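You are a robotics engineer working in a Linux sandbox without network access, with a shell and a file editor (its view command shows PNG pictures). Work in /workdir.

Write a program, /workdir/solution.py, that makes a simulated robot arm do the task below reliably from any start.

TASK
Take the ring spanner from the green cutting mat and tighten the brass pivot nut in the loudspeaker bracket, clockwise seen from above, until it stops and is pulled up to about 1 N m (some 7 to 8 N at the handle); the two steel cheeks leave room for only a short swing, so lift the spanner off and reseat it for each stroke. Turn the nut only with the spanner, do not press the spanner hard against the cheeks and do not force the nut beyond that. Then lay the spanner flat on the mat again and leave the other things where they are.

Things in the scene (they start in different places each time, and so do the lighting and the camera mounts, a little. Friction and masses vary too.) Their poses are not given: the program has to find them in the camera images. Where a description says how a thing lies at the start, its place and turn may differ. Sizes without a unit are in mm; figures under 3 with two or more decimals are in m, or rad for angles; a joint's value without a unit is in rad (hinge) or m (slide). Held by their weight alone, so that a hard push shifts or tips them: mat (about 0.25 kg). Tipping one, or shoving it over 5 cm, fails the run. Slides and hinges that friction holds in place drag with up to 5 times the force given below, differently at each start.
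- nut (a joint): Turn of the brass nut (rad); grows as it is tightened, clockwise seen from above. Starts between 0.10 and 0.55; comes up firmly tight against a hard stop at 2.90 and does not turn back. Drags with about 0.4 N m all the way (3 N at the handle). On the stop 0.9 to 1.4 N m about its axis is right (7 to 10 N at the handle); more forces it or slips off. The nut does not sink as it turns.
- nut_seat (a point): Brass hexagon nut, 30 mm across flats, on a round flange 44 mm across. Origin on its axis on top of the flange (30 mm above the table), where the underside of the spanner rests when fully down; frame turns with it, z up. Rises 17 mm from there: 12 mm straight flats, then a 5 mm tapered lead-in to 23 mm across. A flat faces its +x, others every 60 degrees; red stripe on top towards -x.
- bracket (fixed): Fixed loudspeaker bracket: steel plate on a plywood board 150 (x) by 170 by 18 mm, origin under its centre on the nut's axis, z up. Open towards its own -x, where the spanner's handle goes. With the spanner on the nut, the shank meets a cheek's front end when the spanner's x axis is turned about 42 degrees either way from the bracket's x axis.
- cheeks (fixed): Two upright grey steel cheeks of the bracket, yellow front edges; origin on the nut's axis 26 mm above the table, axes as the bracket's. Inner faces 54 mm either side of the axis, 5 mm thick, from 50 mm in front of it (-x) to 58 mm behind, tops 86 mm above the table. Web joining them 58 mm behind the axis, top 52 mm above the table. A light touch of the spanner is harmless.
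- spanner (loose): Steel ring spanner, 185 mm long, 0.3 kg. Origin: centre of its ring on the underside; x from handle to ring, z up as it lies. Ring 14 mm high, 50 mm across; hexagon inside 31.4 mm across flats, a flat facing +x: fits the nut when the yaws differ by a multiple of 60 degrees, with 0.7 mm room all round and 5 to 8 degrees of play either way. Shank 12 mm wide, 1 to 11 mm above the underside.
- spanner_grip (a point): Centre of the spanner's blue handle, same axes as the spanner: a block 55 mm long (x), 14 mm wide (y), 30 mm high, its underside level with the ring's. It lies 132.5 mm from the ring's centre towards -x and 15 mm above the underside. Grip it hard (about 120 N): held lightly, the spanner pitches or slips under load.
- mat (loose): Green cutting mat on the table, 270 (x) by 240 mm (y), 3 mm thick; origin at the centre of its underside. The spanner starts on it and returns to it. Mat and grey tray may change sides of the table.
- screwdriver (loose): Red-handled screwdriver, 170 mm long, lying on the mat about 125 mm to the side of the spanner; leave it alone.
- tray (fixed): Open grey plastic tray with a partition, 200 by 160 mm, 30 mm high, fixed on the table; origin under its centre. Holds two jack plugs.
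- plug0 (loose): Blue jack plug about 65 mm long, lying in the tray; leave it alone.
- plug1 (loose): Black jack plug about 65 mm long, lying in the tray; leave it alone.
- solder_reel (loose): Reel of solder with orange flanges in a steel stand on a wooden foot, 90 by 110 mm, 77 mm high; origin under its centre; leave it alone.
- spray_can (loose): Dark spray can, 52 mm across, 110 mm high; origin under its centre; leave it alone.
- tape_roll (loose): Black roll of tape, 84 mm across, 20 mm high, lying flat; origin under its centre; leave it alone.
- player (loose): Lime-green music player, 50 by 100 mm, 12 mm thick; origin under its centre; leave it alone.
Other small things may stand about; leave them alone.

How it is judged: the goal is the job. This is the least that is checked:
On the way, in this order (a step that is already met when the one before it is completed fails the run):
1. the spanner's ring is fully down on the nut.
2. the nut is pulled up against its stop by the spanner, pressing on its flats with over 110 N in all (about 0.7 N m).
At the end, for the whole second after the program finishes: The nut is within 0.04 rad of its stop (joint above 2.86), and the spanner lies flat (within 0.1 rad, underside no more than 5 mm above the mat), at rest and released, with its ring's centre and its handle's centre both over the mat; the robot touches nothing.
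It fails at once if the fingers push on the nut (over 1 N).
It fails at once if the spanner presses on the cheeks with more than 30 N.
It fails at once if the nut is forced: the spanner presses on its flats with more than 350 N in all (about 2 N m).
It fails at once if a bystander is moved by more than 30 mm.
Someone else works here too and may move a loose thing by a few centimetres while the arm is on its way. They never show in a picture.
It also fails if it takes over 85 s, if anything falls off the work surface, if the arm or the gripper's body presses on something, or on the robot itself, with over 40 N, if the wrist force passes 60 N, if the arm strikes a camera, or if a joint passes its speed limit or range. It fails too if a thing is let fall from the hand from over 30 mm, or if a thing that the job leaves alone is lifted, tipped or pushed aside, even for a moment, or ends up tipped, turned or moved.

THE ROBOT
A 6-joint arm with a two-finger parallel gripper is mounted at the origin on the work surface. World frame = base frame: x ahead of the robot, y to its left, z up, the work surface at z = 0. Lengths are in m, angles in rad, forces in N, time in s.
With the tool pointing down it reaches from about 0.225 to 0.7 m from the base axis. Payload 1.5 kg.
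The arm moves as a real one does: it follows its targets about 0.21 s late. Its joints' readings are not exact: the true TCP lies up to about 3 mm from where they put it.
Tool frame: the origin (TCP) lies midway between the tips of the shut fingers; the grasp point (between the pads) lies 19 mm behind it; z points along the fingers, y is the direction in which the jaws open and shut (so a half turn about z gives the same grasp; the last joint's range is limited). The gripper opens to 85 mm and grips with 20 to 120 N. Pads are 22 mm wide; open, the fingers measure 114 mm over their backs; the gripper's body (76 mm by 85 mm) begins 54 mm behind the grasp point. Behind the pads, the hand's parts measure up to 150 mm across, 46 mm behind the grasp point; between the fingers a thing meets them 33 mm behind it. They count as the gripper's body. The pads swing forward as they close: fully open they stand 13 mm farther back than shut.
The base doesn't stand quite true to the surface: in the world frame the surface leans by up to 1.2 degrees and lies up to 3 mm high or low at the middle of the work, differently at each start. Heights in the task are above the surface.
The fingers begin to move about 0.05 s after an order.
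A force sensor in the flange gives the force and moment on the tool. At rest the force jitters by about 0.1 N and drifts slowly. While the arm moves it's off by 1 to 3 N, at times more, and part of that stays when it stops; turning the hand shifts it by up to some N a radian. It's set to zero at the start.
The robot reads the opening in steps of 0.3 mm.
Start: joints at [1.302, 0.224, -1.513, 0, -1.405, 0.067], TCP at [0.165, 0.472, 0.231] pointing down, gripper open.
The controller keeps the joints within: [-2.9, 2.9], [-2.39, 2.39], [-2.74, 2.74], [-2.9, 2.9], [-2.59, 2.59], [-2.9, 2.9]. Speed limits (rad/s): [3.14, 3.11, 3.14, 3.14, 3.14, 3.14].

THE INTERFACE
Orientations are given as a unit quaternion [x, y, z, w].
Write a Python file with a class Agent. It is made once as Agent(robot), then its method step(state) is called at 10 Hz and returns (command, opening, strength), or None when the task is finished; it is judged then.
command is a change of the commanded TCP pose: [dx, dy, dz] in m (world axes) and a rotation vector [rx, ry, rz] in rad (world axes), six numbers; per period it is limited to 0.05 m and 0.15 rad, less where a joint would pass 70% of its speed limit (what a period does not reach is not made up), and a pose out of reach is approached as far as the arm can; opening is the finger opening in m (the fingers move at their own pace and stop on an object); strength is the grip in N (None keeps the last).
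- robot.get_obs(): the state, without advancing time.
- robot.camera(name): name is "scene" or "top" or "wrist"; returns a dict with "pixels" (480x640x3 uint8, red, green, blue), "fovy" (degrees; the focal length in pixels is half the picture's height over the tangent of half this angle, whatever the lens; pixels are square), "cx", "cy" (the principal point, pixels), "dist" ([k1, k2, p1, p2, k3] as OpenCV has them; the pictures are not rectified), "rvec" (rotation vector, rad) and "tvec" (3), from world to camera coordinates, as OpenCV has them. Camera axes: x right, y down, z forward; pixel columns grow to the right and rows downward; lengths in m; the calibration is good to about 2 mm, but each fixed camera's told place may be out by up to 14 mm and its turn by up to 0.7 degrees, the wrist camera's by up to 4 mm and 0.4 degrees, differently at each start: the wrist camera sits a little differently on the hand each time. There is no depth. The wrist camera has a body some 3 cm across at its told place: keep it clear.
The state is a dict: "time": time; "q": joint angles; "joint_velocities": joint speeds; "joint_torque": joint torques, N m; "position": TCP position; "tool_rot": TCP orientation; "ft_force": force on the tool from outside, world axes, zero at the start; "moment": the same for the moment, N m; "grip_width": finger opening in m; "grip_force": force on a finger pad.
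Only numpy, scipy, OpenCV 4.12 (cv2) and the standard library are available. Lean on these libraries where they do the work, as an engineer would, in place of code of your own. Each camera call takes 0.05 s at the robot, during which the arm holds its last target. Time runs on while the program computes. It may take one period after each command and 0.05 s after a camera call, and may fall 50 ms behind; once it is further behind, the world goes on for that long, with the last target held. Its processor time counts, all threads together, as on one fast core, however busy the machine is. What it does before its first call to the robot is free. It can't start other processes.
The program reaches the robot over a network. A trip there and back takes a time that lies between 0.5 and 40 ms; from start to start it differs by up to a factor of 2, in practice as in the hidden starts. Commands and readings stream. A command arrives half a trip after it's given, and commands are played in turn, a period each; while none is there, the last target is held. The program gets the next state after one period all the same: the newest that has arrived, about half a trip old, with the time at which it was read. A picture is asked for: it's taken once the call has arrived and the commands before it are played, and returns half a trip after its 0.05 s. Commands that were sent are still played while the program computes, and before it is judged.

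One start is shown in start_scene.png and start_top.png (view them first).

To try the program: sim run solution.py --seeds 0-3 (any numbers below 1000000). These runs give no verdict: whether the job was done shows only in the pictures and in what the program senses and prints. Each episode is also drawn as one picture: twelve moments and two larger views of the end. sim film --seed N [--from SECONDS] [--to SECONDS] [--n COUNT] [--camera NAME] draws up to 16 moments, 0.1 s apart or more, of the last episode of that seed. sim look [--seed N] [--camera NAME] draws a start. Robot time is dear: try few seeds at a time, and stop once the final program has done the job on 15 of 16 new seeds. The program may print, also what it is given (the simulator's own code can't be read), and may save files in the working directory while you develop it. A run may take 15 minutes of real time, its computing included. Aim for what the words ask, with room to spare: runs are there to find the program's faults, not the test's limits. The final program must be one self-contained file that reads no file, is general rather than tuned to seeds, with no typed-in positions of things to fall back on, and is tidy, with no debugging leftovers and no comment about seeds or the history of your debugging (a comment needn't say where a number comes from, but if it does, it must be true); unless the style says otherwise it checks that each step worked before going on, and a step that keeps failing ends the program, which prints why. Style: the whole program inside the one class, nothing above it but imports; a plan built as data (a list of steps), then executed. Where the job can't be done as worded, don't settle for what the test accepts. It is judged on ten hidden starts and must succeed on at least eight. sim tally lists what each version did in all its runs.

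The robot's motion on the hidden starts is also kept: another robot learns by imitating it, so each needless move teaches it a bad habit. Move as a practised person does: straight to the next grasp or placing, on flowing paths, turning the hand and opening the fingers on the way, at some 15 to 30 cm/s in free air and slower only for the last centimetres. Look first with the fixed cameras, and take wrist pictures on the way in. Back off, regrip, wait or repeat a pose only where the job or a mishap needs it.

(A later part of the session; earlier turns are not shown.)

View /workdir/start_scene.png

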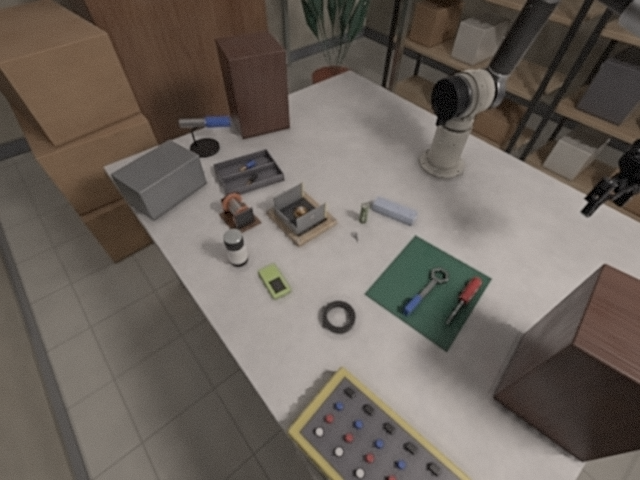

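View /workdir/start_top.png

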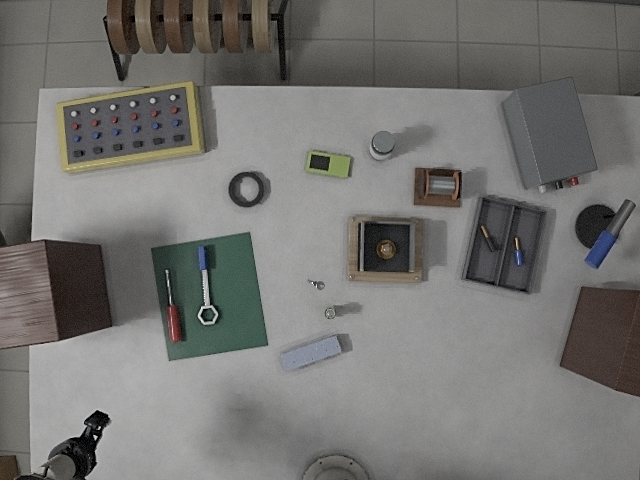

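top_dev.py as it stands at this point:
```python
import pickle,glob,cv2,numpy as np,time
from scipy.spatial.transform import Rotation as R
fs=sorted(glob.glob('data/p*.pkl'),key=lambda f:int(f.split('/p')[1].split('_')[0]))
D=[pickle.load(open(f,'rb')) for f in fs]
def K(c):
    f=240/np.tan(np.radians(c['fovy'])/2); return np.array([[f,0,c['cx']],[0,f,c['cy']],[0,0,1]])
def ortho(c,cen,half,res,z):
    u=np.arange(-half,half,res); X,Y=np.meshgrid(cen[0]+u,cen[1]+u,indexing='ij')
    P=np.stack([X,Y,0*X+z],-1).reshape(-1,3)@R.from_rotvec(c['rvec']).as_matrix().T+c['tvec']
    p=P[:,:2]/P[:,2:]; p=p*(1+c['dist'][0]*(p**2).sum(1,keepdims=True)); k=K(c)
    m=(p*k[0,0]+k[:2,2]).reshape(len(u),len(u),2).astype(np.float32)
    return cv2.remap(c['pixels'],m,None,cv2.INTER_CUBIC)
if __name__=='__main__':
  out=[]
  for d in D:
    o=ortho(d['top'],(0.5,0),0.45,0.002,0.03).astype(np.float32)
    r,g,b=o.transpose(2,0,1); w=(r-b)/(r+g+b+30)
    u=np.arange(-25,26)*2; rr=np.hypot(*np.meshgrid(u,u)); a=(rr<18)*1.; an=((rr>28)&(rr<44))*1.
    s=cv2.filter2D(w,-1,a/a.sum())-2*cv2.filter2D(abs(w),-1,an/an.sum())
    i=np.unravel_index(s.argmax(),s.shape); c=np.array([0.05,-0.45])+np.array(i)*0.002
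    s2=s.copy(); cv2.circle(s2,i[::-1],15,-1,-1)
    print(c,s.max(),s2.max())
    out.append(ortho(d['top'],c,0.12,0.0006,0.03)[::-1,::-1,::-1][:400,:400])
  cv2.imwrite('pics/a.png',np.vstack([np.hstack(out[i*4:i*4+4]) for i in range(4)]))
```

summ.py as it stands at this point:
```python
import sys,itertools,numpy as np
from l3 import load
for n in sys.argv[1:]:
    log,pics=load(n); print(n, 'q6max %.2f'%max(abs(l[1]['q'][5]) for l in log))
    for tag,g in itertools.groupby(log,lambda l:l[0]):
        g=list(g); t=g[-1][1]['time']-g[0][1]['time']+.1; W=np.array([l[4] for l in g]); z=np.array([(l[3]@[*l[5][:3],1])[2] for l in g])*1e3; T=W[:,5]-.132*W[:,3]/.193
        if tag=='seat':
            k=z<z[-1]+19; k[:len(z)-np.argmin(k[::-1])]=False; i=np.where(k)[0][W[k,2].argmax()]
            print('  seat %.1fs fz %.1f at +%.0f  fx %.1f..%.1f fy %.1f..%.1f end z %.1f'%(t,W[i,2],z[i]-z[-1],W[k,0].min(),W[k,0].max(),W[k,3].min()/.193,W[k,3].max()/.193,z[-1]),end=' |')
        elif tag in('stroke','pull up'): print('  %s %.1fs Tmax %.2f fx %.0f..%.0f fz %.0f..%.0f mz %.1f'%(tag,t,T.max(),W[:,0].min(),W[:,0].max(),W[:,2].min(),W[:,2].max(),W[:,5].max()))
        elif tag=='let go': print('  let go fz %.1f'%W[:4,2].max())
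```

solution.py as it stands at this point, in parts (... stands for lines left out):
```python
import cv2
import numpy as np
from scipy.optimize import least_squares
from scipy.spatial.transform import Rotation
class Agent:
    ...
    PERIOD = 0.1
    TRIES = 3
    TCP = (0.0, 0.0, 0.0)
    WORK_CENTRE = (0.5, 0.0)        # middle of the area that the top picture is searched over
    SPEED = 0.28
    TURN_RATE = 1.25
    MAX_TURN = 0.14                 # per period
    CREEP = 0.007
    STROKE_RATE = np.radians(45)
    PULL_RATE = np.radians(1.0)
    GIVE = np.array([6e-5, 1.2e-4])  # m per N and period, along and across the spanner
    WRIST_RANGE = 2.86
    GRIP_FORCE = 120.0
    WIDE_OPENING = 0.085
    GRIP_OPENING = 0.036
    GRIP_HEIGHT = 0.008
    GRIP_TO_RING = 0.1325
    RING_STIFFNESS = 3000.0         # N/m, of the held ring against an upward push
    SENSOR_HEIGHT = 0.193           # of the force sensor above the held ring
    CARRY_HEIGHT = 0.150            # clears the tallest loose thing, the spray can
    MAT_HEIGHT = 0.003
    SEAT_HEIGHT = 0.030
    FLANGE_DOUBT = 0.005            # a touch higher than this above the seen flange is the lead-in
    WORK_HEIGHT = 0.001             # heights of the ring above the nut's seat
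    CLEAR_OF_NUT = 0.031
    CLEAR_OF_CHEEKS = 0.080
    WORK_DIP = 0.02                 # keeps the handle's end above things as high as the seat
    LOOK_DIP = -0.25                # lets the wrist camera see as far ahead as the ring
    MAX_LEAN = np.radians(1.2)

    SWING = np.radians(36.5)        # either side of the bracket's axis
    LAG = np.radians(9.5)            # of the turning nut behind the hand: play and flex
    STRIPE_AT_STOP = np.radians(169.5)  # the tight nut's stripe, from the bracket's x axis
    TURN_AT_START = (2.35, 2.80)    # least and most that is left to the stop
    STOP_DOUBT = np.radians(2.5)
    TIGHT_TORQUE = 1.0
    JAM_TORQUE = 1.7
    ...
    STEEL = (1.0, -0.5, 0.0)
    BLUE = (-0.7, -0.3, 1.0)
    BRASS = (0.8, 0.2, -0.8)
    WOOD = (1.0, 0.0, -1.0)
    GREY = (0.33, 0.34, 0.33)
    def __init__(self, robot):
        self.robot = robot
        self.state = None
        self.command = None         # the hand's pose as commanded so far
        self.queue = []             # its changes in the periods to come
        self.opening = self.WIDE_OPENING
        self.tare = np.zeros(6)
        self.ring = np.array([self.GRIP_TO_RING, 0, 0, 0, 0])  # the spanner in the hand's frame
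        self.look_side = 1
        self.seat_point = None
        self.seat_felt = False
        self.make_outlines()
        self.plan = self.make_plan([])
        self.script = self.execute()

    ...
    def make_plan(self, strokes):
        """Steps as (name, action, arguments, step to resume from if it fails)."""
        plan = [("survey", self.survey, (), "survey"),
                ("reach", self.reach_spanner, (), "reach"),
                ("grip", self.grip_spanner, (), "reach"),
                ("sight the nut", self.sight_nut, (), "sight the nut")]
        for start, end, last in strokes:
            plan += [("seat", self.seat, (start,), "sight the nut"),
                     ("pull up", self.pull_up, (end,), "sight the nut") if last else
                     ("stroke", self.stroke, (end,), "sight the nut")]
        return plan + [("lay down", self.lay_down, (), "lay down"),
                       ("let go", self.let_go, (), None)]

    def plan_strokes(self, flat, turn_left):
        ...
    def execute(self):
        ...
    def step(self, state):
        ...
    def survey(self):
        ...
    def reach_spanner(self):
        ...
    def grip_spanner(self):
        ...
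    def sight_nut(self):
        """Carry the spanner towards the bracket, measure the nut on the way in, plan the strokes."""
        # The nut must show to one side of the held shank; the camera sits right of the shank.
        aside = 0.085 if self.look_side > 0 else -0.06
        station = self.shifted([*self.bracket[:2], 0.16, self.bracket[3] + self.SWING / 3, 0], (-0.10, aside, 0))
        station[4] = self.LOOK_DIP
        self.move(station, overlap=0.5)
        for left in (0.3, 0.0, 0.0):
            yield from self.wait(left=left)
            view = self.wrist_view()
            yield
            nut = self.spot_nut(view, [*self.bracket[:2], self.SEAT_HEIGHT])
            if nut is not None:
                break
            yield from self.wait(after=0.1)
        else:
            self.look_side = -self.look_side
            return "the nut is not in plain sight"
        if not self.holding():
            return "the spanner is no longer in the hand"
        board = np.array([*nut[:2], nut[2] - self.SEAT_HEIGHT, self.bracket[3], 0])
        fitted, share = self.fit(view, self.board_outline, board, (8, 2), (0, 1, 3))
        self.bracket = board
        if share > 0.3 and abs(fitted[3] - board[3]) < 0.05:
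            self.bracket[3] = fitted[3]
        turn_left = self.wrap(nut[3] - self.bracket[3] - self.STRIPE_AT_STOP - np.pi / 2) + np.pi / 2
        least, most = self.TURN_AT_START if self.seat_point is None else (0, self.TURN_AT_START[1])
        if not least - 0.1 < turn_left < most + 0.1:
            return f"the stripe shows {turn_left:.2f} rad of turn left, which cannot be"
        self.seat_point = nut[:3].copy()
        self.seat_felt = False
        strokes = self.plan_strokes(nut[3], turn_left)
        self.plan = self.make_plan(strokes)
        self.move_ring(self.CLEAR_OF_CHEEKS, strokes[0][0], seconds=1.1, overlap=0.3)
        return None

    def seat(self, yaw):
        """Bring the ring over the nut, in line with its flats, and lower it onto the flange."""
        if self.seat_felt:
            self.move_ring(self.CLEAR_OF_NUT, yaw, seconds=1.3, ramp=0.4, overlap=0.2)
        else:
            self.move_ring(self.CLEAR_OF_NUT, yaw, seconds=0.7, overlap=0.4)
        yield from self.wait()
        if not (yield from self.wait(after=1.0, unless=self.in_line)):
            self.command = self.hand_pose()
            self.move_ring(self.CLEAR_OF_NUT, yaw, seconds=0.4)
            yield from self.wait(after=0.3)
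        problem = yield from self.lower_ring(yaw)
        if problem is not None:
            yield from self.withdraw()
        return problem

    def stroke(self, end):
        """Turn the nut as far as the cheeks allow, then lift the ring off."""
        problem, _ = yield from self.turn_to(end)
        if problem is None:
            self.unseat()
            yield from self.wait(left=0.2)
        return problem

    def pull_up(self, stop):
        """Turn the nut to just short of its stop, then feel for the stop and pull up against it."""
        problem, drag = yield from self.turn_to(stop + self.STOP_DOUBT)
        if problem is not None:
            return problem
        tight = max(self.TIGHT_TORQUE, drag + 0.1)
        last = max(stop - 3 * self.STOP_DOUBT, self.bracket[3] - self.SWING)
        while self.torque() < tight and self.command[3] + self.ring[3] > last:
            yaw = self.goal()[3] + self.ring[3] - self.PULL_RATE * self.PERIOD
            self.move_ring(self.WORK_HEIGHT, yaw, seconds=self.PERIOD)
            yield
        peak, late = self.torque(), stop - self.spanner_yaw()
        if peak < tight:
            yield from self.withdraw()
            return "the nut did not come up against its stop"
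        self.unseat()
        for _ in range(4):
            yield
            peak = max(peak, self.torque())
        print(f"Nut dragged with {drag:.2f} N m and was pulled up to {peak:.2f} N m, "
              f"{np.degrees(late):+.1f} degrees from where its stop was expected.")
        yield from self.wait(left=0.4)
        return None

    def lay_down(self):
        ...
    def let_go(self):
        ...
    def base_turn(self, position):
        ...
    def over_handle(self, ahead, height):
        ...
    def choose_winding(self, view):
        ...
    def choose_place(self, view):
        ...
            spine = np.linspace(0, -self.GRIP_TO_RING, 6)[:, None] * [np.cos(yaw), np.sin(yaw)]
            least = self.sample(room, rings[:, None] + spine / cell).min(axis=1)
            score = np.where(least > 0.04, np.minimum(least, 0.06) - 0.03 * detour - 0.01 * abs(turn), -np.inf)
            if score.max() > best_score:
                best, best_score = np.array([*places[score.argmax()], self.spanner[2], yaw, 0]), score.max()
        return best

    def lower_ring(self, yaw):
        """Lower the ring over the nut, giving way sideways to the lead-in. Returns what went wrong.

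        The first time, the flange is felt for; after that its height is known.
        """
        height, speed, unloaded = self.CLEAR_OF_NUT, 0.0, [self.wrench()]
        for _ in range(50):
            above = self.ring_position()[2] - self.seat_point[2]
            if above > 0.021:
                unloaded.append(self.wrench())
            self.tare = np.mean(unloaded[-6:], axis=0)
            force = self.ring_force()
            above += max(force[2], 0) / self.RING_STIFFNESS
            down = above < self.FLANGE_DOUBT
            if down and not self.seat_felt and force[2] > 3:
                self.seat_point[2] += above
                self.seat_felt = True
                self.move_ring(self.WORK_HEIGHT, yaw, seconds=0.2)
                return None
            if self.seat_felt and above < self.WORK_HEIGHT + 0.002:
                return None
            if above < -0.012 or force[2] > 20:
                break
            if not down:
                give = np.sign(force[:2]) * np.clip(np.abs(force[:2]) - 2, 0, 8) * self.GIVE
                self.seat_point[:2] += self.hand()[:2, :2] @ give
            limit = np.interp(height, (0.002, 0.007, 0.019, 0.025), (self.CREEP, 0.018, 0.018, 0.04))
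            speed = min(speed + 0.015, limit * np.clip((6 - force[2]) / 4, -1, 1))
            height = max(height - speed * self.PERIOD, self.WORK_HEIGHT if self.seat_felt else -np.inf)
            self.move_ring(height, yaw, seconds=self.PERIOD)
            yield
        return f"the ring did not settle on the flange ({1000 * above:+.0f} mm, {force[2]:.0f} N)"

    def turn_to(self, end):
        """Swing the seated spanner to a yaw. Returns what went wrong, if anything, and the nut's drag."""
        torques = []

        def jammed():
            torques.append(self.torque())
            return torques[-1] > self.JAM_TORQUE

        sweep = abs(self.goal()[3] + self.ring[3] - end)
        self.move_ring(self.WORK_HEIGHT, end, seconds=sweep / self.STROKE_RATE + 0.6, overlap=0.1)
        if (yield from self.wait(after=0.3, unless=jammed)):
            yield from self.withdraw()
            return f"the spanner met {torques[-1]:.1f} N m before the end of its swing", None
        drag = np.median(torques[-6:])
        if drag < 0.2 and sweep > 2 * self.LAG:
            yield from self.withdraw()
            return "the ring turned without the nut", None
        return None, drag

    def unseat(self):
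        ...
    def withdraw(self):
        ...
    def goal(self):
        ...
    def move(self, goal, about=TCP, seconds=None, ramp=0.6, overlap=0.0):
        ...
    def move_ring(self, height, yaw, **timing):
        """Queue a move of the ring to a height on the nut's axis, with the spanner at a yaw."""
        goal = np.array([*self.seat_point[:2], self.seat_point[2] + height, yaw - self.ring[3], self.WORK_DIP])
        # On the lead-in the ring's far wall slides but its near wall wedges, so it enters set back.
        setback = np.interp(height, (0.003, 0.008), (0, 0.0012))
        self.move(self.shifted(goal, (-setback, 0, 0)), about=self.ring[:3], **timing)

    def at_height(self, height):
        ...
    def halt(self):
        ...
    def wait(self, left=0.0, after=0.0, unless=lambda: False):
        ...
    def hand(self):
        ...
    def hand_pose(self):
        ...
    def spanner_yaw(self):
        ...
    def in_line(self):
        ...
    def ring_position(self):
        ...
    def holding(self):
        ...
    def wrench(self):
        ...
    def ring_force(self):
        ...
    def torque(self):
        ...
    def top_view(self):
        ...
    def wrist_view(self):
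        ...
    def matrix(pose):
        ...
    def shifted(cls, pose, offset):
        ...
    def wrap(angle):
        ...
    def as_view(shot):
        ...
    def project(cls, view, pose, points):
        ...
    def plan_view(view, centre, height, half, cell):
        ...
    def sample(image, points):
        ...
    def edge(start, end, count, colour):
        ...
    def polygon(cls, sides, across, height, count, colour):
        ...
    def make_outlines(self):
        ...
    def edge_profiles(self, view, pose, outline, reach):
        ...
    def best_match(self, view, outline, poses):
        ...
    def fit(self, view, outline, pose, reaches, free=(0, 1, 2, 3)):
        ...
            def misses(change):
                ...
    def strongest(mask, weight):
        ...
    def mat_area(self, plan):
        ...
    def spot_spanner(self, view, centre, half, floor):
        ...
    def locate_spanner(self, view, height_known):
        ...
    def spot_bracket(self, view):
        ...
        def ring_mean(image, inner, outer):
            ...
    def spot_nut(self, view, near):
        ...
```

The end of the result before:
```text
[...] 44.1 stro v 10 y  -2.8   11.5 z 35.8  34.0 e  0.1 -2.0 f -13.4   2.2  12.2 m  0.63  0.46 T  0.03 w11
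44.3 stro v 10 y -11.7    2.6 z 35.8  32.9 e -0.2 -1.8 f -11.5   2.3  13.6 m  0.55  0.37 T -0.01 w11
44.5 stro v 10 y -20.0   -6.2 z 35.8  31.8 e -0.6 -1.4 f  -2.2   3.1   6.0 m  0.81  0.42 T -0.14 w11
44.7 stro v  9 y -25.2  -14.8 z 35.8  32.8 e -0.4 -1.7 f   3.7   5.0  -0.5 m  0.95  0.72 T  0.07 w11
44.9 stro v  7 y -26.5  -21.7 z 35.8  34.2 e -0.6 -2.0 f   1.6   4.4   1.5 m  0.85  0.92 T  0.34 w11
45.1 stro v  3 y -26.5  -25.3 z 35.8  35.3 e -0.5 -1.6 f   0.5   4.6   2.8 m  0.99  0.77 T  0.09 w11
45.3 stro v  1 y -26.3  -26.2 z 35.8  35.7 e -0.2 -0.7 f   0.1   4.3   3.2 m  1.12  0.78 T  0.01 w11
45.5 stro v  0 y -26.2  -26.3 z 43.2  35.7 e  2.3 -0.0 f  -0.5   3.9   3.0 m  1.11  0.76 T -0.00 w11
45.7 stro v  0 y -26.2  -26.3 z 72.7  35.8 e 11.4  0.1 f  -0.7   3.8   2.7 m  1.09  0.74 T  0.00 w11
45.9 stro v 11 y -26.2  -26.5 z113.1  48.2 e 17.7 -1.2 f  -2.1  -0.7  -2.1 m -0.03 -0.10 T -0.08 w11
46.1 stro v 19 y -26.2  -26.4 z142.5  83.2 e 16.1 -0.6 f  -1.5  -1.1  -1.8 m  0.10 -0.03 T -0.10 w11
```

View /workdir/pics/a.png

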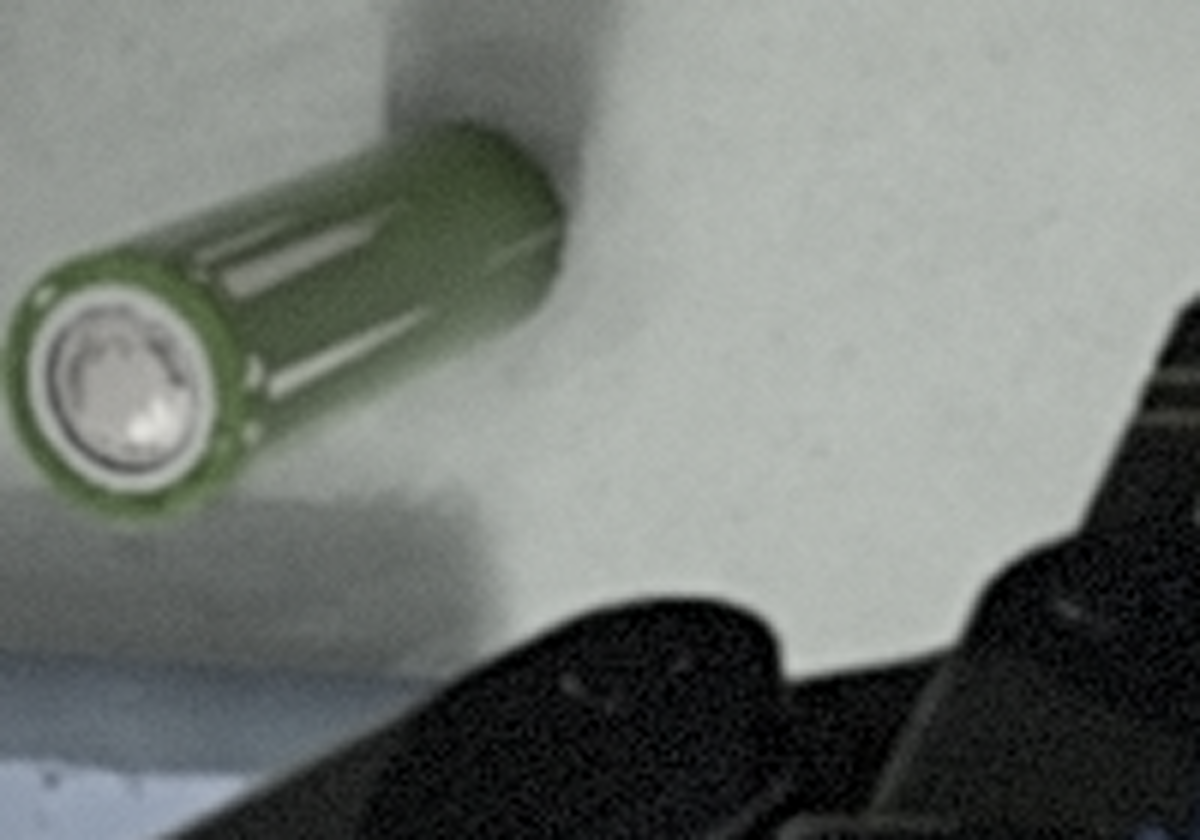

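```bash
cd /workdir && python3 - <<'E'
import pickle,numpy as np,cv2
from scipy.spatial.transform import Rotation as R
from top_dev import K
c=pickle.load(open('bat.pkl','rb'))
def ray(p):
    n=cv2.undistortPoints(np.array([[p]],float),K(c),np.array(c['dist']))[0,0]; r=R.from_rotvec(c['rvec']).inv()
    return -r.apply(c['tvec']),r.apply([*n,1])
f=lambda x,y:(x/6-.42,280+y/6-.42)
def at(p,z): o,d=ray(p); return o+d*(z-o[2])/d[2]
for z0 in(0,):
  B=at(f(470,225),z0); o,d=ray(f(128,385)); s=(B-o)[:2]@d[:2]/(d[:2]@d[:2]); T=o+s*d; print(o,B*1e3,T*1e3,np.linalg.norm(at(f(135,250),T[2])-at(f(135,520),T[2])), np.linalg.norm(B[:2]-[.5697,-.0214]))
E
cat l3.py; python3 - <<'E'
from l3 import *
import glob
log,pics=load(glob.glob('ex/g_*')[0])
E
```

```text
[ 0.54501905 -0.11274507  0.31929497] [414.14843205  12.80982773   0.        ] [414.61783909  13.29547499  69.25285084] 0.026148930389459632 0.15926896309353242
import pickle,sys,numpy as np
from solution import Agent as A
def load(n):
    f=open(n,'rb'); log=[]
    while f.peek(1): log.append(pickle.load(f))
    return [l for l in log if l[0]!='pic'],[l for l in log if l[0]=='pic']
if __name__=='__main__':
  log,pics=load(sys.argv[1]); p0=None
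  for tag,st,cmd,H,w,ring in log:
    v=0 if p0 is None else np.linalg.norm(st['position']-p0[0])/max(st['time']-p0[1],1e-3); p0=st['position'],st['time']
    if len(sys.argv)>2 and not any(t in tag for t in sys.argv[2].split(',')): continue
    r=(H@[*ring[:3],1])[:3]; rc=A.shifted(cmd,ring[:3])[:3]; e=H[:3,:3].T@(r-rc)*1e3
    print('%4.1f %-4s v%3.0f y%6.1f %6.1f z%5.1f %5.1f e %4.1f %4.1f f %5.1f %5.1f %5.1f m %5.2f %5.2f T %5.2f w%.0f'%(st['time'],tag[:4],v*100,np.degrees(cmd[3]),np.degrees(np.arctan2(H[1,0],H[0,0])),rc[2]*1e3,r[2]*1e3,*e[:2],*w[:3],w[3],w[5],w[5]-ring[0]*w[3]/.193,st['grip_width']*1e3))
```

```bash
cd /workdir && python3 - <<'E'
s=open('solution.py').read()
def r(a,b,n=1):
    global s
    assert s.count(a)==n,(a,s.count(a))
    s=s.replace(a,b)
r("    WORK_DIP = 0.02                 # keeps the handle's end above things as high as the seat\n","")
r('''    SWING = np''','''    # How the spanner sits on the nut: (dip, rise of the ring's centre, how far it is pressed down).
    LEVEL = (0.02, 0.0, 0.0)        # the handle's end passes over things as high as the seat,
    RAISED = (0.11, 0.002, 0.0)     # over things up to LOW_HEIGHT,
    STEEP = (0.315, 0.004, 0.004)   # and over things up to 70 mm; unpressed, this ring would slip off
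    LOW_HEIGHT = 0.045

    SWING = np''')
r("        self.seat_felt = False\n        self.make_outlines()","        self.seat_felt = False\n        self.tilt = self.LEVEL\n        self.make_outlines()")
r('''        for start, end, last in strokes:
            plan += [("seat", self.seat, (start,), "sight the nut"),
                     ("pull up", self.pull_up, (end,), "sight the nut") if last else
                     ("stroke", self.stroke, (end,), "sight the nut")]
''','''        fully_down = False
        for start, end, last in strokes:
            # The ring goes fully down at the first chance, even if the handle must then be tipped up.
            tilt = self.tilt_over(end, start)
            feel = not fully_down
            level = feel and self.tilt_over(start, start) == self.LEVEL
            fully_down |= level
            plan.append(("seat", self.seat, (start, self.LEVEL if level else tilt, feel), "sight the nut"))
            if level and tilt != self.LEVEL:
                plan.append(("tip up", self.tip_up, (start, tilt), "sight the nut"))
            plan.append(("pull up", self.pull_up, (end,), "sight the nut") if last else
                        ("stroke", self.stroke, (end,), "sight the nut"))
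''')
r('''        self.seat_felt = False
        strokes = self.plan_strokes(nut[3], turn_left)
        self.plan = self.make_plan(strokes)
        self.move_ring(self.CLEAR_OF_CHEEKS, strokes[0][0], seconds=1.1, overlap=0.3)
        return None
''','''        self.plan = self.make_plan(self.plan_strokes(nut[3], turn_left))
        return None
''')
r('''    def seat(self, yaw):''','''    def seat(self, yaw, tilt, feel):''')
r('''        if self.seat_felt:
            self.move_ring(self.CLEAR_OF_NUT, yaw, seconds=1.3, ramp=0.4, overlap=0.2)
        else:
            self.move_ring(self.CLEAR_OF_NUT, yaw, seconds=0.7, overlap=0.4)
        yield from self.wait()
''','''        if self.goal()[4] < 0:
            self.tilt = tilt
            self.move_ring(self.CLEAR_OF_CHEEKS, yaw, seconds=1.1, overlap=0.3)
            self.move_ring(self.CLEAR_OF_NUT, yaw, seconds=0.7, overlap=0.4)
        else:
            # The handle is lowered only once it has swung back over whatever it was tipped up for.
            self.tilt = max(self.tilt, tilt)
            self.move_ring(self.CLEAR_OF_NUT, yaw, seconds=1.3, ramp=0.4, overlap=0.2)
            if tilt != self.tilt:
                self.tilt = tilt
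                self.move_ring(self.CLEAR_OF_NUT, yaw, seconds=0.7, overlap=0.2)
        yield from self.wait()
''')
r("self.lower_ring(yaw)\n","self.lower_ring(yaw, feel)\n")
r('''    def stroke(self, end):''','''    def tip_up(self, yaw, tilt):
        """Raise the handle of the seated spanner, so that it will pass over what stands in its swing."""
        self.tilt = tilt
        self.move_ring(self.WORK_HEIGHT, yaw, seconds=0.5 + tilt[0], overlap=0.1)
        if (yield from self.wait(left=0.1, unless=lambda: abs(self.ring_force()[2]) > 20)):
            yield from self.withdraw()
            return "the ring jammed on the nut"
        return None

    def stroke(self, end):''')
r("            self.move_ring(self.WORK_HEIGHT, yaw, seconds=self.PERIOD)\n","            self.move_ring(self.WORK_HEIGHT - self.tilt[2], yaw, seconds=self.PERIOD)\n")
r("def lower_ring(self, yaw):","def lower_ring(self, yaw, feel):")
r("The first time, the flange is felt for; after that its height is known.","With `feel`, it goes on until it touches, which tells the flange's height for later.")
r("self.ring_position()[2] - self.seat_point[2]\n","self.ring_position()[2] - self.seat_point[2] - self.tilt[1]\n")
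r("if down and not self.seat_felt and force","if down and feel and force")
r("                self.seat_felt = True\n","")
r("if self.seat_felt and above <","if not feel and above <")
r("self.WORK_HEIGHT if self.seat_felt else -np.inf","-np.inf if feel else self.WORK_HEIGHT")
r("        self.seat_felt = False\n","")
r('''        sweep = abs(self.goal()[3] + self.ring[3] - end)
        self.move_ring(self.WORK_HEIGHT, end, seconds=sweep / self.STROKE_RATE + 0.6, overlap=0.1)
''','''        start, height = self.goal()[3] + self.ring[3], self.WORK_HEIGHT - self.tilt[2]
        sweep = abs(start - end)
        if self.tilt[2] > 0:
            self.move_ring(height, start, seconds=0.3, overlap=0.1)
        self.move_ring(height, end, seconds=sweep / self.STROKE_RATE + 0.6, overlap=0.1)
''')
r('''        goal = np.array([*self.seat_point[:2], self.seat_point[2] + height, yaw - self.ring[3], self.WORK_DIP])
''','''        dip, rise, _ = self.tilt
        goal = np.array([*self.seat_point[:2], self.seat_point[2] + rise + height, yaw - self.ring[3], dip])
''')
r('''    def lower_ring(self''','''    def tilt_over(self, first, last):
        """The least tilt with which the handle clears what stands between two yaws of the spanner."""
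        middle, reach = (first + last) / 2, abs(last - first) / 2 + self.HANDLE_BERTH
        tilts = [tilt for yaw, tilt in self.obstacles if abs(self.wrap(yaw - middle)) < reach]
        return max(tilts, default=self.LEVEL)

    def lower_ring(self''')
r("    LAG = np","    HANDLE_BERTH = np.radians(8)    # the fingers' half width and a margin, seen from the nut\n    LAG = np")
r("        self.tilt = self.LEVEL\n        self.make_outlines()","        self.obstacles = []         # (the spanner's yaw, the tilt needed there)\n        self.tilt = self.LEVEL\n        self.make_outlines()")
open('solution.py','w').write(s)
E
cat solution.py dev_tail.py > t.py; cat >> t.py <<'E'
_B2=Agent
class Agent(_B2):
    def __init__(s,r):
        super().__init__(r); s.obstacles=[(np.radians(y),s.STEEP) for y in (-17,-12,-7)]
E
sim run t.py --seeds 107; python3 summ.py ex/g_*; sim tally | tail -1;  python3 l3.py ex/g_* stroke,tip,pull | awk 'NR%2==0'
```

```text
seed 107: ran (40.98 s)
  peaks (forces smoothed over 0.04 s; joint_speed as a share of its limit): {'wrist_N': 20.11, 'joint_speed': 0.43}
  printed:
    ex/g_570_-34.pkl
    3.8 spanner [ 418.6 -373.3    3.  -165.     0. ] -> [ 417.1 -359.9    5.8 -165.6    0. ] True z 0.179
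    4.2 spanner [ 417.1 -359.9    5.8 -165.6    0. ] -> [ 416.5 -359.9    5.8 -165.8    0. ] True z 0.155
    4.7 spanner [ 416.5 -359.9    5.8 -165.8    0. ] -> [ 416.8 -359.6    5.8 -165.7    0. ] True z 0.094
    9.5 strokes [ 12.7 -36.5  33.  -36.5  33.  -20. ] bracket yaw 9.3 top 9.3 seat [569.7 -21.5  30.6] ring [132.1  -0.7  -9.2  -0.5   0. ]
    Nut dragged with 1.08 N m and was pulled up to 1.23 N m, +0.9 degrees from where its stop was expected.
    39.6 spanner [ 538.9 -316.4    5.8   -3.9    0. ] -> [ 535.9 -316.6    5.8   -4.5    0. ] False z 0.099
    Done: the nut is tight and the spanner is back on the mat.
seed 107 drawn, picture: /workdir/pics/film_74_107.png
1 run
ex/g_570_-34.pkl q6max 2.41
  seat 3.9s fz 2.2 at +0  fx -0.9..2.0 fy -0.3..0.2 end z 28.9 |  stroke 2.9s Tmax 1.19 fx -12..3 fz -1..13 mz 0.9
  seat 3.2s fz 1.3 at +0  fx -1.4..0.9 fy -2.8..0.0 end z 36.5 |  stroke 3.3s Tmax 1.20 fx -20..1 fz -1..13 mz 0.9
  seat 3.3s fz 1.9 at +0  fx -1.5..0.4 fy -1.8..0.2 end z 36.2 |  pull up 6.6s Tmax 1.22 fx -20..-2 fz 1..10 mz 1.0
  let go fz 8.9
The program as it stands hasn't run.
13.5 tip  v  1 y  22.5   22.6 z 30.9  28.0 e  0.4  0.0 f  -1.3   0.8   5.4 m -0.05  0.00 T  0.04 w11
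13.7 tip  v  0 y  22.5   22.5 z 31.9  27.9 e  0.5 -0.1 f   0.1   0.6   5.3 m -0.01  0.07 T  0.07 w11
13.9 tip  v  5 y  22.5   22.5 z 33.7  30.8 e  0.2  0.5 f   6.7  -1.2  -1.6 m -0.27 -0.14 T  0.04 w11
14.1 tip  v  8 y  22.5   22.5 z 34.7  32.0 e  0.4  0.6 f   4.4  -1.5  -0.3 m -0.32 -0.24 T -0.02 w11
14.3 stro v  7 y  22.5   22.6 z 31.6  33.1 e -0.5  0.4 f   0.4  -1.0   3.0 m -0.26 -0.16 T  0.01 w11
14.5 stro v  2 y  21.3   22.5 z 30.8  32.9 e -1.1  0.2 f  -1.3  -0.1   5.2 m -0.22 -0.13 T  0.02 w11
14.7 stro v  0 y  16.4   22.1 z 30.8  31.9 e -1.2 -0.3 f  -4.2   0.4   8.3 m -0.03  0.08 T  0.10 w11
14.9 stro v  4 y   8.5   19.4 z 30.8  31.5 e -1.3 -1.2 f  -5.8   0.8   8.5 m  0.09  0.36 T  0.30 w11
15.1 stro v  7 y   0.0   13.4 z 30.8  30.6 e -1.5 -2.1 f  -7.9  -2.0  11.3 m -0.49  0.85 T  1.19 w11
15.3 stro v  9 y  -8.4    5.4 z 30.8  29.8 e -1.5 -2.1 f -11.4  -2.0  12.6 m -0.39  0.87 T  1.14 w11
15.5 stro v  9 y -16.7   -3.0 z 30.8  29.1 e -1.8 -2.6 f -11.2  -3.0  12.1 m -0.64  0.71 T  1.15 w11
15.7 stro v  9 y -23.5  -11.3 z 30.8  29.8 e -1.7 -2.6 f  -5.3  -1.9   5.8 m -0.53  0.73 T  1.09 w11
15.9 stro v  8 y -26.4  -18.9 z 30.8  31.1 e -1.7 -2.6 f  -2.2  -1.0   3.2 m -0.39  0.79 T  1.05 w11
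16.1 stro v  5 y -26.6  -24.0 z 30.8  31.1 e -1.7 -2.6 f  -1.9  -1.7   3.1 m -0.31  0.87 T  1.08 w11
16.3 stro v  2 y -26.6  -26.2 z 30.8  31.0 e -1.7 -1.8 f  -6.2  -4.2   4.1 m -0.81  0.54 T  1.10 w11
16.5 stro v  0 y -23.0  -26.6 z 32.8  31.0 e -1.1 -1.5 f  -7.2  -4.4   3.6 m -0.91  0.46 T  1.08 w11
16.7 stro v  0 y -19.3  -25.6 z 39.4  31.0 e  1.2  0.4 f -11.6  -6.0   5.1 m -1.27 -0.27 T  0.60 w11
16.9 stro v  4 y -19.3  -21.6 z 53.9  32.3 e  6.4  1.7 f  -4.0  -7.3   3.1 m -1.49 -0.86 T  0.16 w11
20.3 stro v  1 y  42.9   42.8 z 34.0  35.9 e -1.1 -0.6 f  -1.5  -3.2   1.0 m -0.57 -0.38 T  0.01 w11
20.5 stro v  0 y  42.6   42.8 z 30.8  35.4 e -1.9 -0.7 f  -1.9  -3.2   1.3 m -0.61 -0.40 T  0.02 w11
20.7 stro v  1 y  39.5   42.7 z 30.8  33.1 e -1.6 -0.6 f  -6.5  -3.2   3.1 m -0.60 -0.40 T  0.01 w11
20.9 stro v  1 y  32.4   41.3 z 30.8  31.9 e -1.6 -2.2 f -10.3   1.6   6.5 m  0.17  0.20 T  0.08 w11
21.1 stro v  6 y  23.6   36.6 z 30.8  29.8 e -1.8 -3.0 f -14.5  -1.9   8.1 m -0.33  0.53 T  0.76 w11
21.3 stro v  9 y  14.8   29.0 z 30.8  27.9 e -2.0 -3.1 f -17.6  -2.2   9.1 m -0.52  0.82 T  1.18 w11
21.5 stro v 10 y   5.9   20.4 z 30.8  27.7 e -2.0 -2.9 f -19.6  -1.6  10.1 m -0.51  0.81 T  1.16 w11
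21.7 stro v 10 y  -3.0   11.5 z 30.8  27.4 e -1.9 -2.6 f -20.2  -2.0   9.5 m -0.50  0.80 T  1.14 w11
21.9 stro v 10 y -11.8    2.7 z 30.8  26.4 e -2.0 -2.4 f -17.8  -1.2  12.7 m -0.52  0.76 T  1.11 w11
22.1 stro v 10 y -20.2   -6.2 z 30.8  25.3 e -2.3 -2.6 f -14.1  -2.7  10.3 m -0.57  0.72 T  1.11 w11
22.3 stro v  9 y -25.4  -14.9 z 30.8  26.6 e -2.3 -2.8 f  -5.6  -2.6   4.4 m -0.37  0.82 T  1.08 w11
22.5 stro v  7 y -26.6  -21.8 z 30.8  27.7 e -2.2 -2.8 f  -3.3  -0.5   1.4 m -0.28  0.86 T  1.06 w11
22.7 stro v  3 y -26.6  -25.5 z 30.8  28.9 e -2.2 -2.5 f  -5.3  -2.1   0.6 m -0.47  0.73 T  1.05 w11
22.9 stro v  1 y -25.9  -26.5 z 31.2  29.3 e -2.0 -1.9 f  -7.3  -2.9  -1.3 m -0.66  0.57 T  1.02 w11
23.1 stro v  0 y -20.1  -26.6 z 35.2  29.3 e -0.7 -1.8 f  -7.2  -2.9  -1.5 m -0.69  0.50 T  0.97 w11
23.3 stro v  3 y -19.4  -23.6 z 46.1  29.8 e  3.1  0.9 f -11.1  -5.4   2.8 m -1.17 -0.62 T  0.18 w11
23.5 stro v  4 y -19.4  -20.5 z 60.5  33.7 e  7.5  1.6 f   0.9  -4.5  -1.4 m -0.88 -0.65 T -0.05 w11
27.0 pull v  0 y  42.9   42.8 z 31.6  35.8 e -1.5 -0.9 f  -1.7  -1.5   2.3 m -0.42 -0.29 T -0.00 w11
27.2 pull v  1 y  41.6   42.7 z 30.8  34.5 e -1.8 -0.8 f  -3.7  -3.2   1.1 m -0.64 -0.42 T  0.02 w11
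27.4 pull v  1 y  36.5   42.3 z 30.8  32.1 e -2.2 -1.1 f  -7.5  -1.8   3.4 m -0.37 -0.23 T  0.02 w11
27.6 pull v  4 y  28.4   39.5 z 30.8  30.6 e -2.4 -2.8 f -11.4   0.6   7.6 m  0.37  0.42 T  0.17 w11
27.8 pull v  7 y  19.8   33.4 z 30.8  28.1 e -2.3 -3.6 f -14.1  -1.8   5.7 m -0.58  0.76 T  1.16 w11
28.0 pull v  9 y  11.1   25.2 z 30.8  27.4 e -2.3 -3.6 f -16.8  -2.6   6.3 m -0.50  0.81 T  1.15 w11
28.2 pull v 10 y   2.5   16.6 z 30.8  27.2 e -2.2 -3.5 f -19.0  -2.1   8.0 m -0.51  0.83 T  1.18 w11
28.4 pull v 10 y  -4.4    8.0 z 30.8  26.6 e -2.3 -3.2 f -18.5  -2.5  10.2 m -0.54  0.80 T  1.18 w11
28.6 pull v  8 y  -7.4    0.2 z 30.8  25.4 e -2.5 -2.8 f -17.1  -1.3   8.3 m -0.27  0.91 T  1.09 w11
28.8 pull v  5 y  -7.6   -5.1 z 30.8  24.9 e -2.6 -2.4 f -14.2  -1.0  10.2 m -0.35  0.85 T  1.09 w11
29.0 pull v  1 y  -7.6   -7.0 z 30.8  25.0 e -2.6 -2.4 f -13.5  -0.7   9.1 m -0.29  0.86 T  1.06 w11
29.2 pull v  0 y  -7.8   -7.3 z 30.8  25.0 e -2.6 -2.4 f -13.4  -1.2   9.0 m -0.26  0.88 T  1.06 w11
29.4 pull v  0 y  -8.0   -7.5 z 30.8  25.0 e -2.6 -2.4 f -13.6  -1.2   8.8 m -0.24  0.88 T  1.04 w11
29.6 pull v  0 y  -8.2   -7.7 z 30.8  25.0 e -2.6 -2.4 f -14.0  -1.4   9.1 m -0.24  0.88 T  1.05 w11
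29.8 pull v  0 y  -8.4   -7.9 z 30.8  25.0 e -2.6 -2.4 f -13.7  -1.0   9.2 m -0.25  0.89 T  1.06 w11
30.0 pull v  0 y  -8.6   -8.1 z 30.8  25.0 e -2.6 -2.4 f -13.5  -0.7   8.9 m -0.24  0.89 T  1.05 w11
30.2 pull v  0 y  -8.8   -8.3 z 30.8  25.0 e -2.6 -2.4 f -12.9  -0.8   8.8 m -0.24  0.91 T  1.08 w11
30.4 pull v  0 y  -9.0   -8.5 z 30.8  25.1 e -2.6 -2.4 f -12.5  -0.9   8.7 m -0.22  0.92 T  1.08 w11
30.6 pull v  0 y  -9.2   -8.7 z 30.8  25.1 e -2.6 -2.4 f -12.7  -1.0   8.5 m -0.24  0.92 T  1.08 w11
30.8 pull v  0 y  -9.4   -8.9 z 30.8  25.1 e -2.6 -2.4 f -13.0  -1.4   8.8 m -0.22  0.92 T  1.07 w11
31.0 pull v  0 y  -9.6   -9.1 z 30.8  25.1 e -2.6 -2.4 f -12.9  -1.0   8.4 m -0.21  0.92 T  1.06 w11
31.2 pull v  0 y  -9.8   -9.3 z 30.8  25.2 e -2.6 -2.4 f -12.7  -0.7   8.6 m -0.22  0.92 T  1.07 w11
31.4 pull v  0 y -10.0   -9.5 z 30.8  25.2 e -2.6 -2.4 f -12.4  -0.5   8.6 m -0.22  0.91 T  1.07 w11
31.6 pull v  0 y -10.2   -9.7 z 30.8  25.2 e -2.6 -2.4 f -12.3  -0.7   8.3 m -0.21  0.91 T  1.05 w11
31.8 pull v  0 y -10.4   -9.9 z 30.8  25.2 e -2.6 -2.4 f -12.4  -0.9   8.1 m -0.20  0.92 T  1.06 w11
32.0 pull v  0 y -10.6  -10.1 z 30.8  25.3 e -2.6 -2.4 f -12.1  -0.7   8.2 m -0.21  0.91 T  1.05 w11
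32.2 pull v  0 y -10.8  -10.2 z 30.8  25.3 e -2.6 -2.4 f -12.0  -0.9   8.1 m -0.20  0.92 T  1.06 w11
32.4 pull v  0 y -11.0  -10.4 z 30.8  25.3 e -2.6 -2.4 f -12.2  -1.0   8.3 m -0.21  0.93 T  1.07 w11
32.6 pull v  0 y -11.2  -10.6 z 30.8  25.4 e -2.6 -2.4 f -11.6  -0.8   8.1 m -0.20  0.95 T  1.08 w11
32.8 pull v  0 y -11.4  -10.8 z 30.8  25.4 e -2.6 -2.5 f -11.1  -0.5   7.7 m -0.19  0.93 T  1.06 w11
33.0 pull v  0 y -10.7  -11.0 z 31.2  25.4 e -2.4 -2.6 f -10.7  -1.1   7.1 m -0.31  0.99 T  1.20 w11
33.2 pull v  0 y  -4.7  -11.1 z 35.2  25.4 e -1.1 -2.6 f -11.0  -1.2   6.8 m -0.33  0.96 T  1.19 w11
33.4 pull v  4 y  -3.9   -8.0 z 46.1  26.7 e  2.8  0.3 f  -9.4  -2.3   4.6 m -0.55 -0.20 T  0.17 w11
```

```bash
cd /workdir && sim tally | tail -2; cat > hh.py <<'E'
from l3 import *
log,pics=load(sys.argv[1])
for tag,st,cmd,H,w,ring in log[::2]:
    if tag in('stroke','pull up') and w[5]-ring[0]*w[3]/.193>.4:
        p=(H@[-0.02,0,ring[2],1])[:3]; print('%.1f yaw %5.1f dip %4.1f tcp z %.1f cmd %.1f handle end %.1f fx %5.1f fz %4.1f'%(st['time'],np.degrees(np.arctan2(H[1,0],H[0,0])),np.degrees(-np.arcsin(H[2,0])),H[2,3]*1e3,cmd[2]*1e3,p[2]*1e3,w[0],w[2]))
E
python3 hh.py ex/g_* | head -32; echo; python3 hh.py old/t107a.pkl | head -12
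```

```text
version 18, t.py: 1 runs, on seeds 107; peak wrist force 20 N, highest fall 0 mm, largest shift of a thing to be left alone 0 mm
The program as it stands hasn't run.
15.0 yaw  16.7 dip 18.2 tcp z 81.1 cmd 80.5 handle end 78.6 fx  -6.0 fz 10.3
15.2 yaw   9.5 dip 18.3 tcp z 80.4 cmd 80.5 handle end 77.9 fx -10.0 fz 12.2
15.4 yaw   1.2 dip 18.4 tcp z 79.9 cmd 80.5 handle end 77.4 fx  -9.7 fz  9.3
15.6 yaw  -7.2 dip 18.4 tcp z 79.7 cmd 80.5 handle end 77.2 fx -10.5 fz  9.5
15.8 yaw -15.3 dip 18.3 tcp z 80.8 cmd 80.5 handle end 78.3 fx  -1.1 fz  3.9
16.0 yaw -21.9 dip 18.2 tcp z 81.1 cmd 80.5 handle end 78.6 fx  -0.6 fz  2.5
16.2 yaw -25.5 dip 18.2 tcp z 81.1 cmd 80.5 handle end 78.5 fx  -3.3 fz  3.0
16.4 yaw -26.5 dip 18.2 tcp z 81.1 cmd 80.9 handle end 78.6 fx  -7.4 fz  3.9
16.6 yaw -26.5 dip 18.2 tcp z 81.1 cmd 84.9 handle end 78.6 fx  -7.2 fz  3.7
21.2 yaw  33.1 dip 18.4 tcp z 79.1 cmd 80.5 handle end 76.6 fx -17.0 fz 11.2
21.4 yaw  24.7 dip 18.5 tcp z 78.5 cmd 80.5 handle end 76.1 fx -18.2 fz  9.6
21.6 yaw  15.9 dip 18.6 tcp z 78.4 cmd 80.5 handle end 76.0 fx -20.0 fz 10.3
21.8 yaw   7.1 dip 18.6 tcp z 77.8 cmd 80.5 handle end 75.4 fx -19.1 fz 11.4
22.0 yaw  -1.8 dip 18.6 tcp z 76.4 cmd 80.5 handle end 74.0 fx -14.0 fz 10.0
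22.2 yaw -10.6 dip 18.5 tcp z 76.5 cmd 80.5 handle end 74.1 fx -10.6 fz  8.3
22.4 yaw -18.7 dip 18.4 tcp z 77.7 cmd 80.5 handle end 75.3 fx  -5.2 fz  3.5
22.6 yaw -24.0 dip 18.3 tcp z 78.5 cmd 80.5 handle end 76.0 fx  -3.7 fz  0.6
22.8 yaw -26.2 dip 18.3 tcp z 79.5 cmd 80.5 handle end 77.1 fx  -7.7 fz -1.5
23.0 yaw -26.6 dip 18.3 tcp z 79.7 cmd 82.5 handle end 77.2 fx  -7.1 fz -1.3
23.2 yaw -25.6 dip 18.3 tcp z 79.7 cmd 89.2 handle end 77.2 fx -11.7 fz -0.3
27.8 yaw  33.4 dip 18.5 tcp z 78.7 cmd 80.5 handle end 76.3 fx -14.1 fz  5.7
28.0 yaw  25.2 dip 18.6 tcp z 78.2 cmd 80.5 handle end 75.8 fx -16.8 fz  6.3
28.2 yaw  16.6 dip 18.6 tcp z 78.1 cmd 80.5 handle end 75.8 fx -19.0 fz  8.0
28.4 yaw   8.0 dip 18.7 tcp z 77.6 cmd 80.5 handle end 75.2 fx -18.5 fz 10.2
28.6 yaw   0.2 dip 18.7 tcp z 76.4 cmd 80.5 handle end 74.1 fx -17.1 fz  8.3
28.8 yaw  -5.1 dip 18.6 tcp z 75.9 cmd 80.5 handle end 73.5 fx -14.2 fz 10.2
29.0 yaw  -7.0 dip 18.6 tcp z 75.9 cmd 80.5 handle end 73.5 fx -13.5 fz  9.1
29.2 yaw  -7.3 dip 18.6 tcp z 75.9 cmd 80.5 handle end 73.6 fx -13.4 fz  9.0
29.4 yaw  -7.5 dip 18.6 tcp z 75.9 cmd 80.5 handle end 73.6 fx -13.6 fz  8.8
29.6 yaw  -7.7 dip 18.6 tcp z 75.9 cmd 80.5 handle end 73.6 fx -14.0 fz  9.1
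29.8 yaw  -7.9 dip 18.6 tcp z 76.0 cmd 80.5 handle end 73.6 fx -13.7 fz  9.2
30.0 yaw  -8.1 dip 18.6 tcp z 76.0 cmd 80.5 handle end 73.6 fx -13.5 fz  8.9

15.2 yaw  13.3 dip 15.1 tcp z 79.0 cmd 79.9 handle end 75.2 fx   1.9 fz  4.9
15.4 yaw   5.4 dip 15.1 tcp z 78.3 cmd 79.9 handle end 74.6 fx  -1.8 fz 12.1
24.2 yaw  14.3 dip 15.1 tcp z 76.3 cmd 78.4 handle end 72.6 fx  -6.8 fz  3.0
24.4 yaw   6.2 dip 15.1 tcp z 76.2 cmd 78.4 handle end 72.5 fx  -7.2 fz  3.5
24.6 yaw  -2.3 dip 15.1 tcp z 75.2 cmd 78.4 handle end 71.5 fx  -2.3 fz  6.0
24.8 yaw -10.8 dip 15.0 tcp z 75.5 cmd 78.4 handle end 71.8 fx   6.6 fz  2.2
25.0 yaw -18.6 dip 14.8 tcp z 76.9 cmd 78.4 handle end 73.1 fx   7.2 fz -2.4
25.2 yaw -23.8 dip 14.7 tcp z 77.2 cmd 78.4 handle end 73.3 fx   8.4 fz -3.4
25.4 yaw -25.8 dip 14.8 tcp z 77.4 cmd 78.4 handle end 73.5 fx   5.6 fz -0.3
25.6 yaw -26.1 dip 14.8 tcp z 77.6 cmd 78.4 handle end 73.7 fx   5.5 fz  0.1
30.2 yaw  33.3 dip 15.2 tcp z 76.3 cmd 78.4 handle end 72.6 fx  -4.0 fz  4.3
30.4 yaw  24.9 dip 15.2 tcp z 76.3 cmd 78.4 handle end 72.6 fx  -5.9 fz  5.1
```

```bash
cd /workdir && python3 - <<'E'
s=open('solution.py').read()
def r(a,b,n=1):
    global s
    assert s.count(a)==n,(a,s.count(a))
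    s=s.replace(a,b)
r("STEEP = (0.315,","STEEP = (0.355,")
r("np.interp(height, (0.003, 0.008), (0, 0.0012))","np.interp(height, (-0.003, 0.001, 0.003, 0.008), (0.002, 0, 0, 0.0012))")
r("so it enters set back.","so it is set back there.")
open('solution.py','w').write(s)
E
cat solution.py dev_tail.py > t.py; cat >> t.py <<'E'
_B2=Agent
class Agent(_B2):
    def __init__(s,r):
        super().__init__(r); s.obstacles=[(np.radians(y),s.STEEP) for y in (-17,-12,-7)]
E
sim run t.py --seeds 107; python3 summ.py ex/g_*; sim tally | tail -2;  python3 hh.py ex/g_* | head -28
mkdir -p d2; cat > snap.py <<'E'
import pickle,hashlib
class Agent:
    def __init__(s,r): s.r=r
    def step(s,st):
        d={c:s.r.camera(c) for c in('top','scene')}; n='d2/%s.pkl'%hashlib.md5(d['top']['pixels'].tobytes()).hexdigest()[:8]
        pickle.dump(d,open(n,'wb')); print(n)
E
sim run snap.py --seeds 100-139 > snap.txt; grep -c d2/ snap.txt
```

```text
seed 107: stopped at 85.00 s: out of time (85.0 s)
  peaks (forces smoothed over 0.04 s; joint_speed as a share of its limit): {'wrist_N': 16.44, 'joint_speed': 0.44}
  printed:
    ex/g_570_-34.pkl
    3.8 spanner [ 418.6 -373.3    3.  -165.     0. ] -> [ 417.1 -359.9    5.8 -165.6    0. ] True z 0.179
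    4.2 spanner [ 417.1 -359.9    5.8 -165.6    0. ] -> [ 416.5 -359.9    5.8 -165.8    0. ] True z 0.155
    4.7 spanner [ 416.5 -359.9    5.8 -165.8    0. ] -> [ 416.8 -359.6    5.8 -165.7    0. ] True z 0.094
    9.5 strokes [ 12.7 -36.5  33.  -36.5  33.  -20. ] bracket yaw 9.3 top 9.3 seat [569.7 -21.5  30.6] ring [132.1  -0.7  -9.2  -0.5   0. ]
    24.6 s: step 'seat' failed: the ring did not settle on the flange (+4 mm, 6 N)
    26.2 strokes [-18.4 -36.5  33.  -36.5  33.  -20. ] bracket yaw 9.5 top 9.3 seat [569.7 -21.6  31.2] ring [132.1  -0.7  -9.2  -0.5   0. ]
    40.8 s: step 'stroke' failed: the ring turned without the nut
    42.5 strokes [-18.6 -36.5  33.  -36.5  33.  -20. ] bracket yaw 9.6 top 9.3 seat [569.7 -21.4  30.7] ring [132.1  -0.7  -9.2  -0.5   0. ]
    65.2 s: step 'seat' failed: the ring did not settle on the flange (+5 mm, 6 N)
    66.7 strokes [ 34.1 -20. ] bracket yaw 9.6 top 9.3 seat [569.7 -21.5  31.1] ring [132.1  -0.7  -9.2  -0.5   0. ]
    74.0 s: step 'pull up' failed: the ring turned without the nut
    75.5 strokes [ 34.4 -20. ] bracket yaw 9.5 top 9.3 seat [569.7 -21.4  30.8] ring [132.1  -0.7  -9.2  -0.5   0. ]
    82.8 s: step 'pull up' failed: the ring turned without the nut
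    84.4 strokes [ 33.8 -20. ] bracket yaw 9.6 top 9.3 seat [569.8 -21.3  30.5] ring [132.1  -0.7  -9.2  -0.5   0. ]
seed 107 drawn, picture: /workdir/pics/film_75_107.png
1 run
ex/g_570_-34.pkl q6max 2.41
  seat 4.0s fz 1.8 at +0  fx -0.9..5.8 fy -1.0..0.1 end z 29.2 |  stroke 2.9s Tmax 1.16 fx -8..7 fz 1..14 mz 1.1
version 19, t.py: 1 runs, on seeds 107; peak wrist force 16 N, highest fall 0 mm, largest shift of a thing to be left alone 0 mm
The program as it stands hasn't run.
15.2 yaw  16.7 dip 20.1 tcp z 85.3 cmd 85.9 handle end 83.5 fx   0.7 fz 10.4
15.4 yaw   9.5 dip 20.2 tcp z 85.0 cmd 85.9 handle end 83.2 fx  -2.5 fz 11.9
15.6 yaw   1.2 dip 20.3 tcp z 84.5 cmd 85.9 handle end 82.8 fx  -2.1 fz  8.4
15.8 yaw  -7.1 dip 20.3 tcp z 84.5 cmd 85.9 handle end 82.8 fx  -2.8 fz  7.7
16.0 yaw -15.3 dip 20.3 tcp z 85.4 cmd 85.9 handle end 83.6 fx   5.1 fz  4.1
16.2 yaw -21.9 dip 20.3 tcp z 85.6 cmd 85.9 handle end 83.9 fx   0.6 fz  7.5
16.4 yaw -25.3 dip 20.3 tcp z 85.9 cmd 85.9 handle end 84.2 fx  -3.0 fz 10.9
31.4 yaw -16.8 dip 20.3 tcp z 85.7 cmd 85.2 handle end 84.0 fx  -2.3 fz  3.0
31.6 yaw -22.2 dip 20.3 tcp z 86.2 cmd 85.2 handle end 84.5 fx  -4.2 fz  6.3
47.7 yaw -16.8 dip 20.3 tcp z 84.0 cmd 84.9 handle end 82.3 fx  -2.2 fz  5.5
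47.9 yaw -22.2 dip 20.3 tcp z 84.2 cmd 84.9 handle end 82.5 fx  -2.1 fz  6.0
48.1 yaw -25.4 dip 20.3 tcp z 84.5 cmd 84.9 handle end 82.8 fx  -1.7 fz  4.0
48.3 yaw -26.3 dip 20.4 tcp z 84.9 cmd 85.3 handle end 83.2 fx  -2.8 fz  3.2
48.5 yaw -26.4 dip 20.4 tcp z 85.1 cmd 88.7 handle end 83.4 fx  -4.3 fz  3.3
55.3 yaw  36.8 dip 20.5 tcp z 82.7 cmd 82.5 handle end 81.0 fx  -6.5 fz 10.9
55.5 yaw  29.3 dip 20.7 tcp z 81.9 cmd 82.5 handle end 80.3 fx  -9.5 fz 13.8
55.7 yaw  20.6 dip 20.9 tcp z 80.4 cmd 82.5 handle end 78.9 fx  -9.9 fz 10.4
55.9 yaw  11.8 dip 21.0 tcp z 80.0 cmd 82.5 handle end 78.5 fx -12.7 fz 12.4
56.1 yaw   3.0 dip 21.0 tcp z 80.1 cmd 82.5 handle end 78.6 fx -14.2 fz 10.4
56.3 yaw  -5.9 dip 21.0 tcp z 80.0 cmd 82.5 handle end 78.5 fx -15.1 fz 10.9
56.5 yaw -14.5 dip 20.9 tcp z 80.7 cmd 82.5 handle end 79.3 fx  -5.9 fz  6.4
56.7 yaw -21.5 dip 20.8 tcp z 81.1 cmd 82.5 handle end 79.6 fx  -6.1 fz  4.9
56.9 yaw -25.2 dip 20.8 tcp z 81.4 cmd 82.5 handle end 79.9 fx  -7.4 fz  4.6
57.1 yaw -26.2 dip 20.8 tcp z 81.7 cmd 82.8 handle end 80.1 fx  -8.9 fz  3.9
57.3 yaw -26.3 dip 20.8 tcp z 81.7 cmd 86.3 handle end 80.1 fx  -8.9 fz  4.0
40
Traceback (most recent call last):
  File "/workdir/summ.py", line 8, in <module>
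    k=z<z[-1]+19; k[:len(z)-np.argmin(k[::-1])]=False; i=np.where(k)[0][W[k,2].argmax()]
                                                                        ~~~~~~~~~~~~~^^
ValueError: attempt to get argmax of an empty sequence
```

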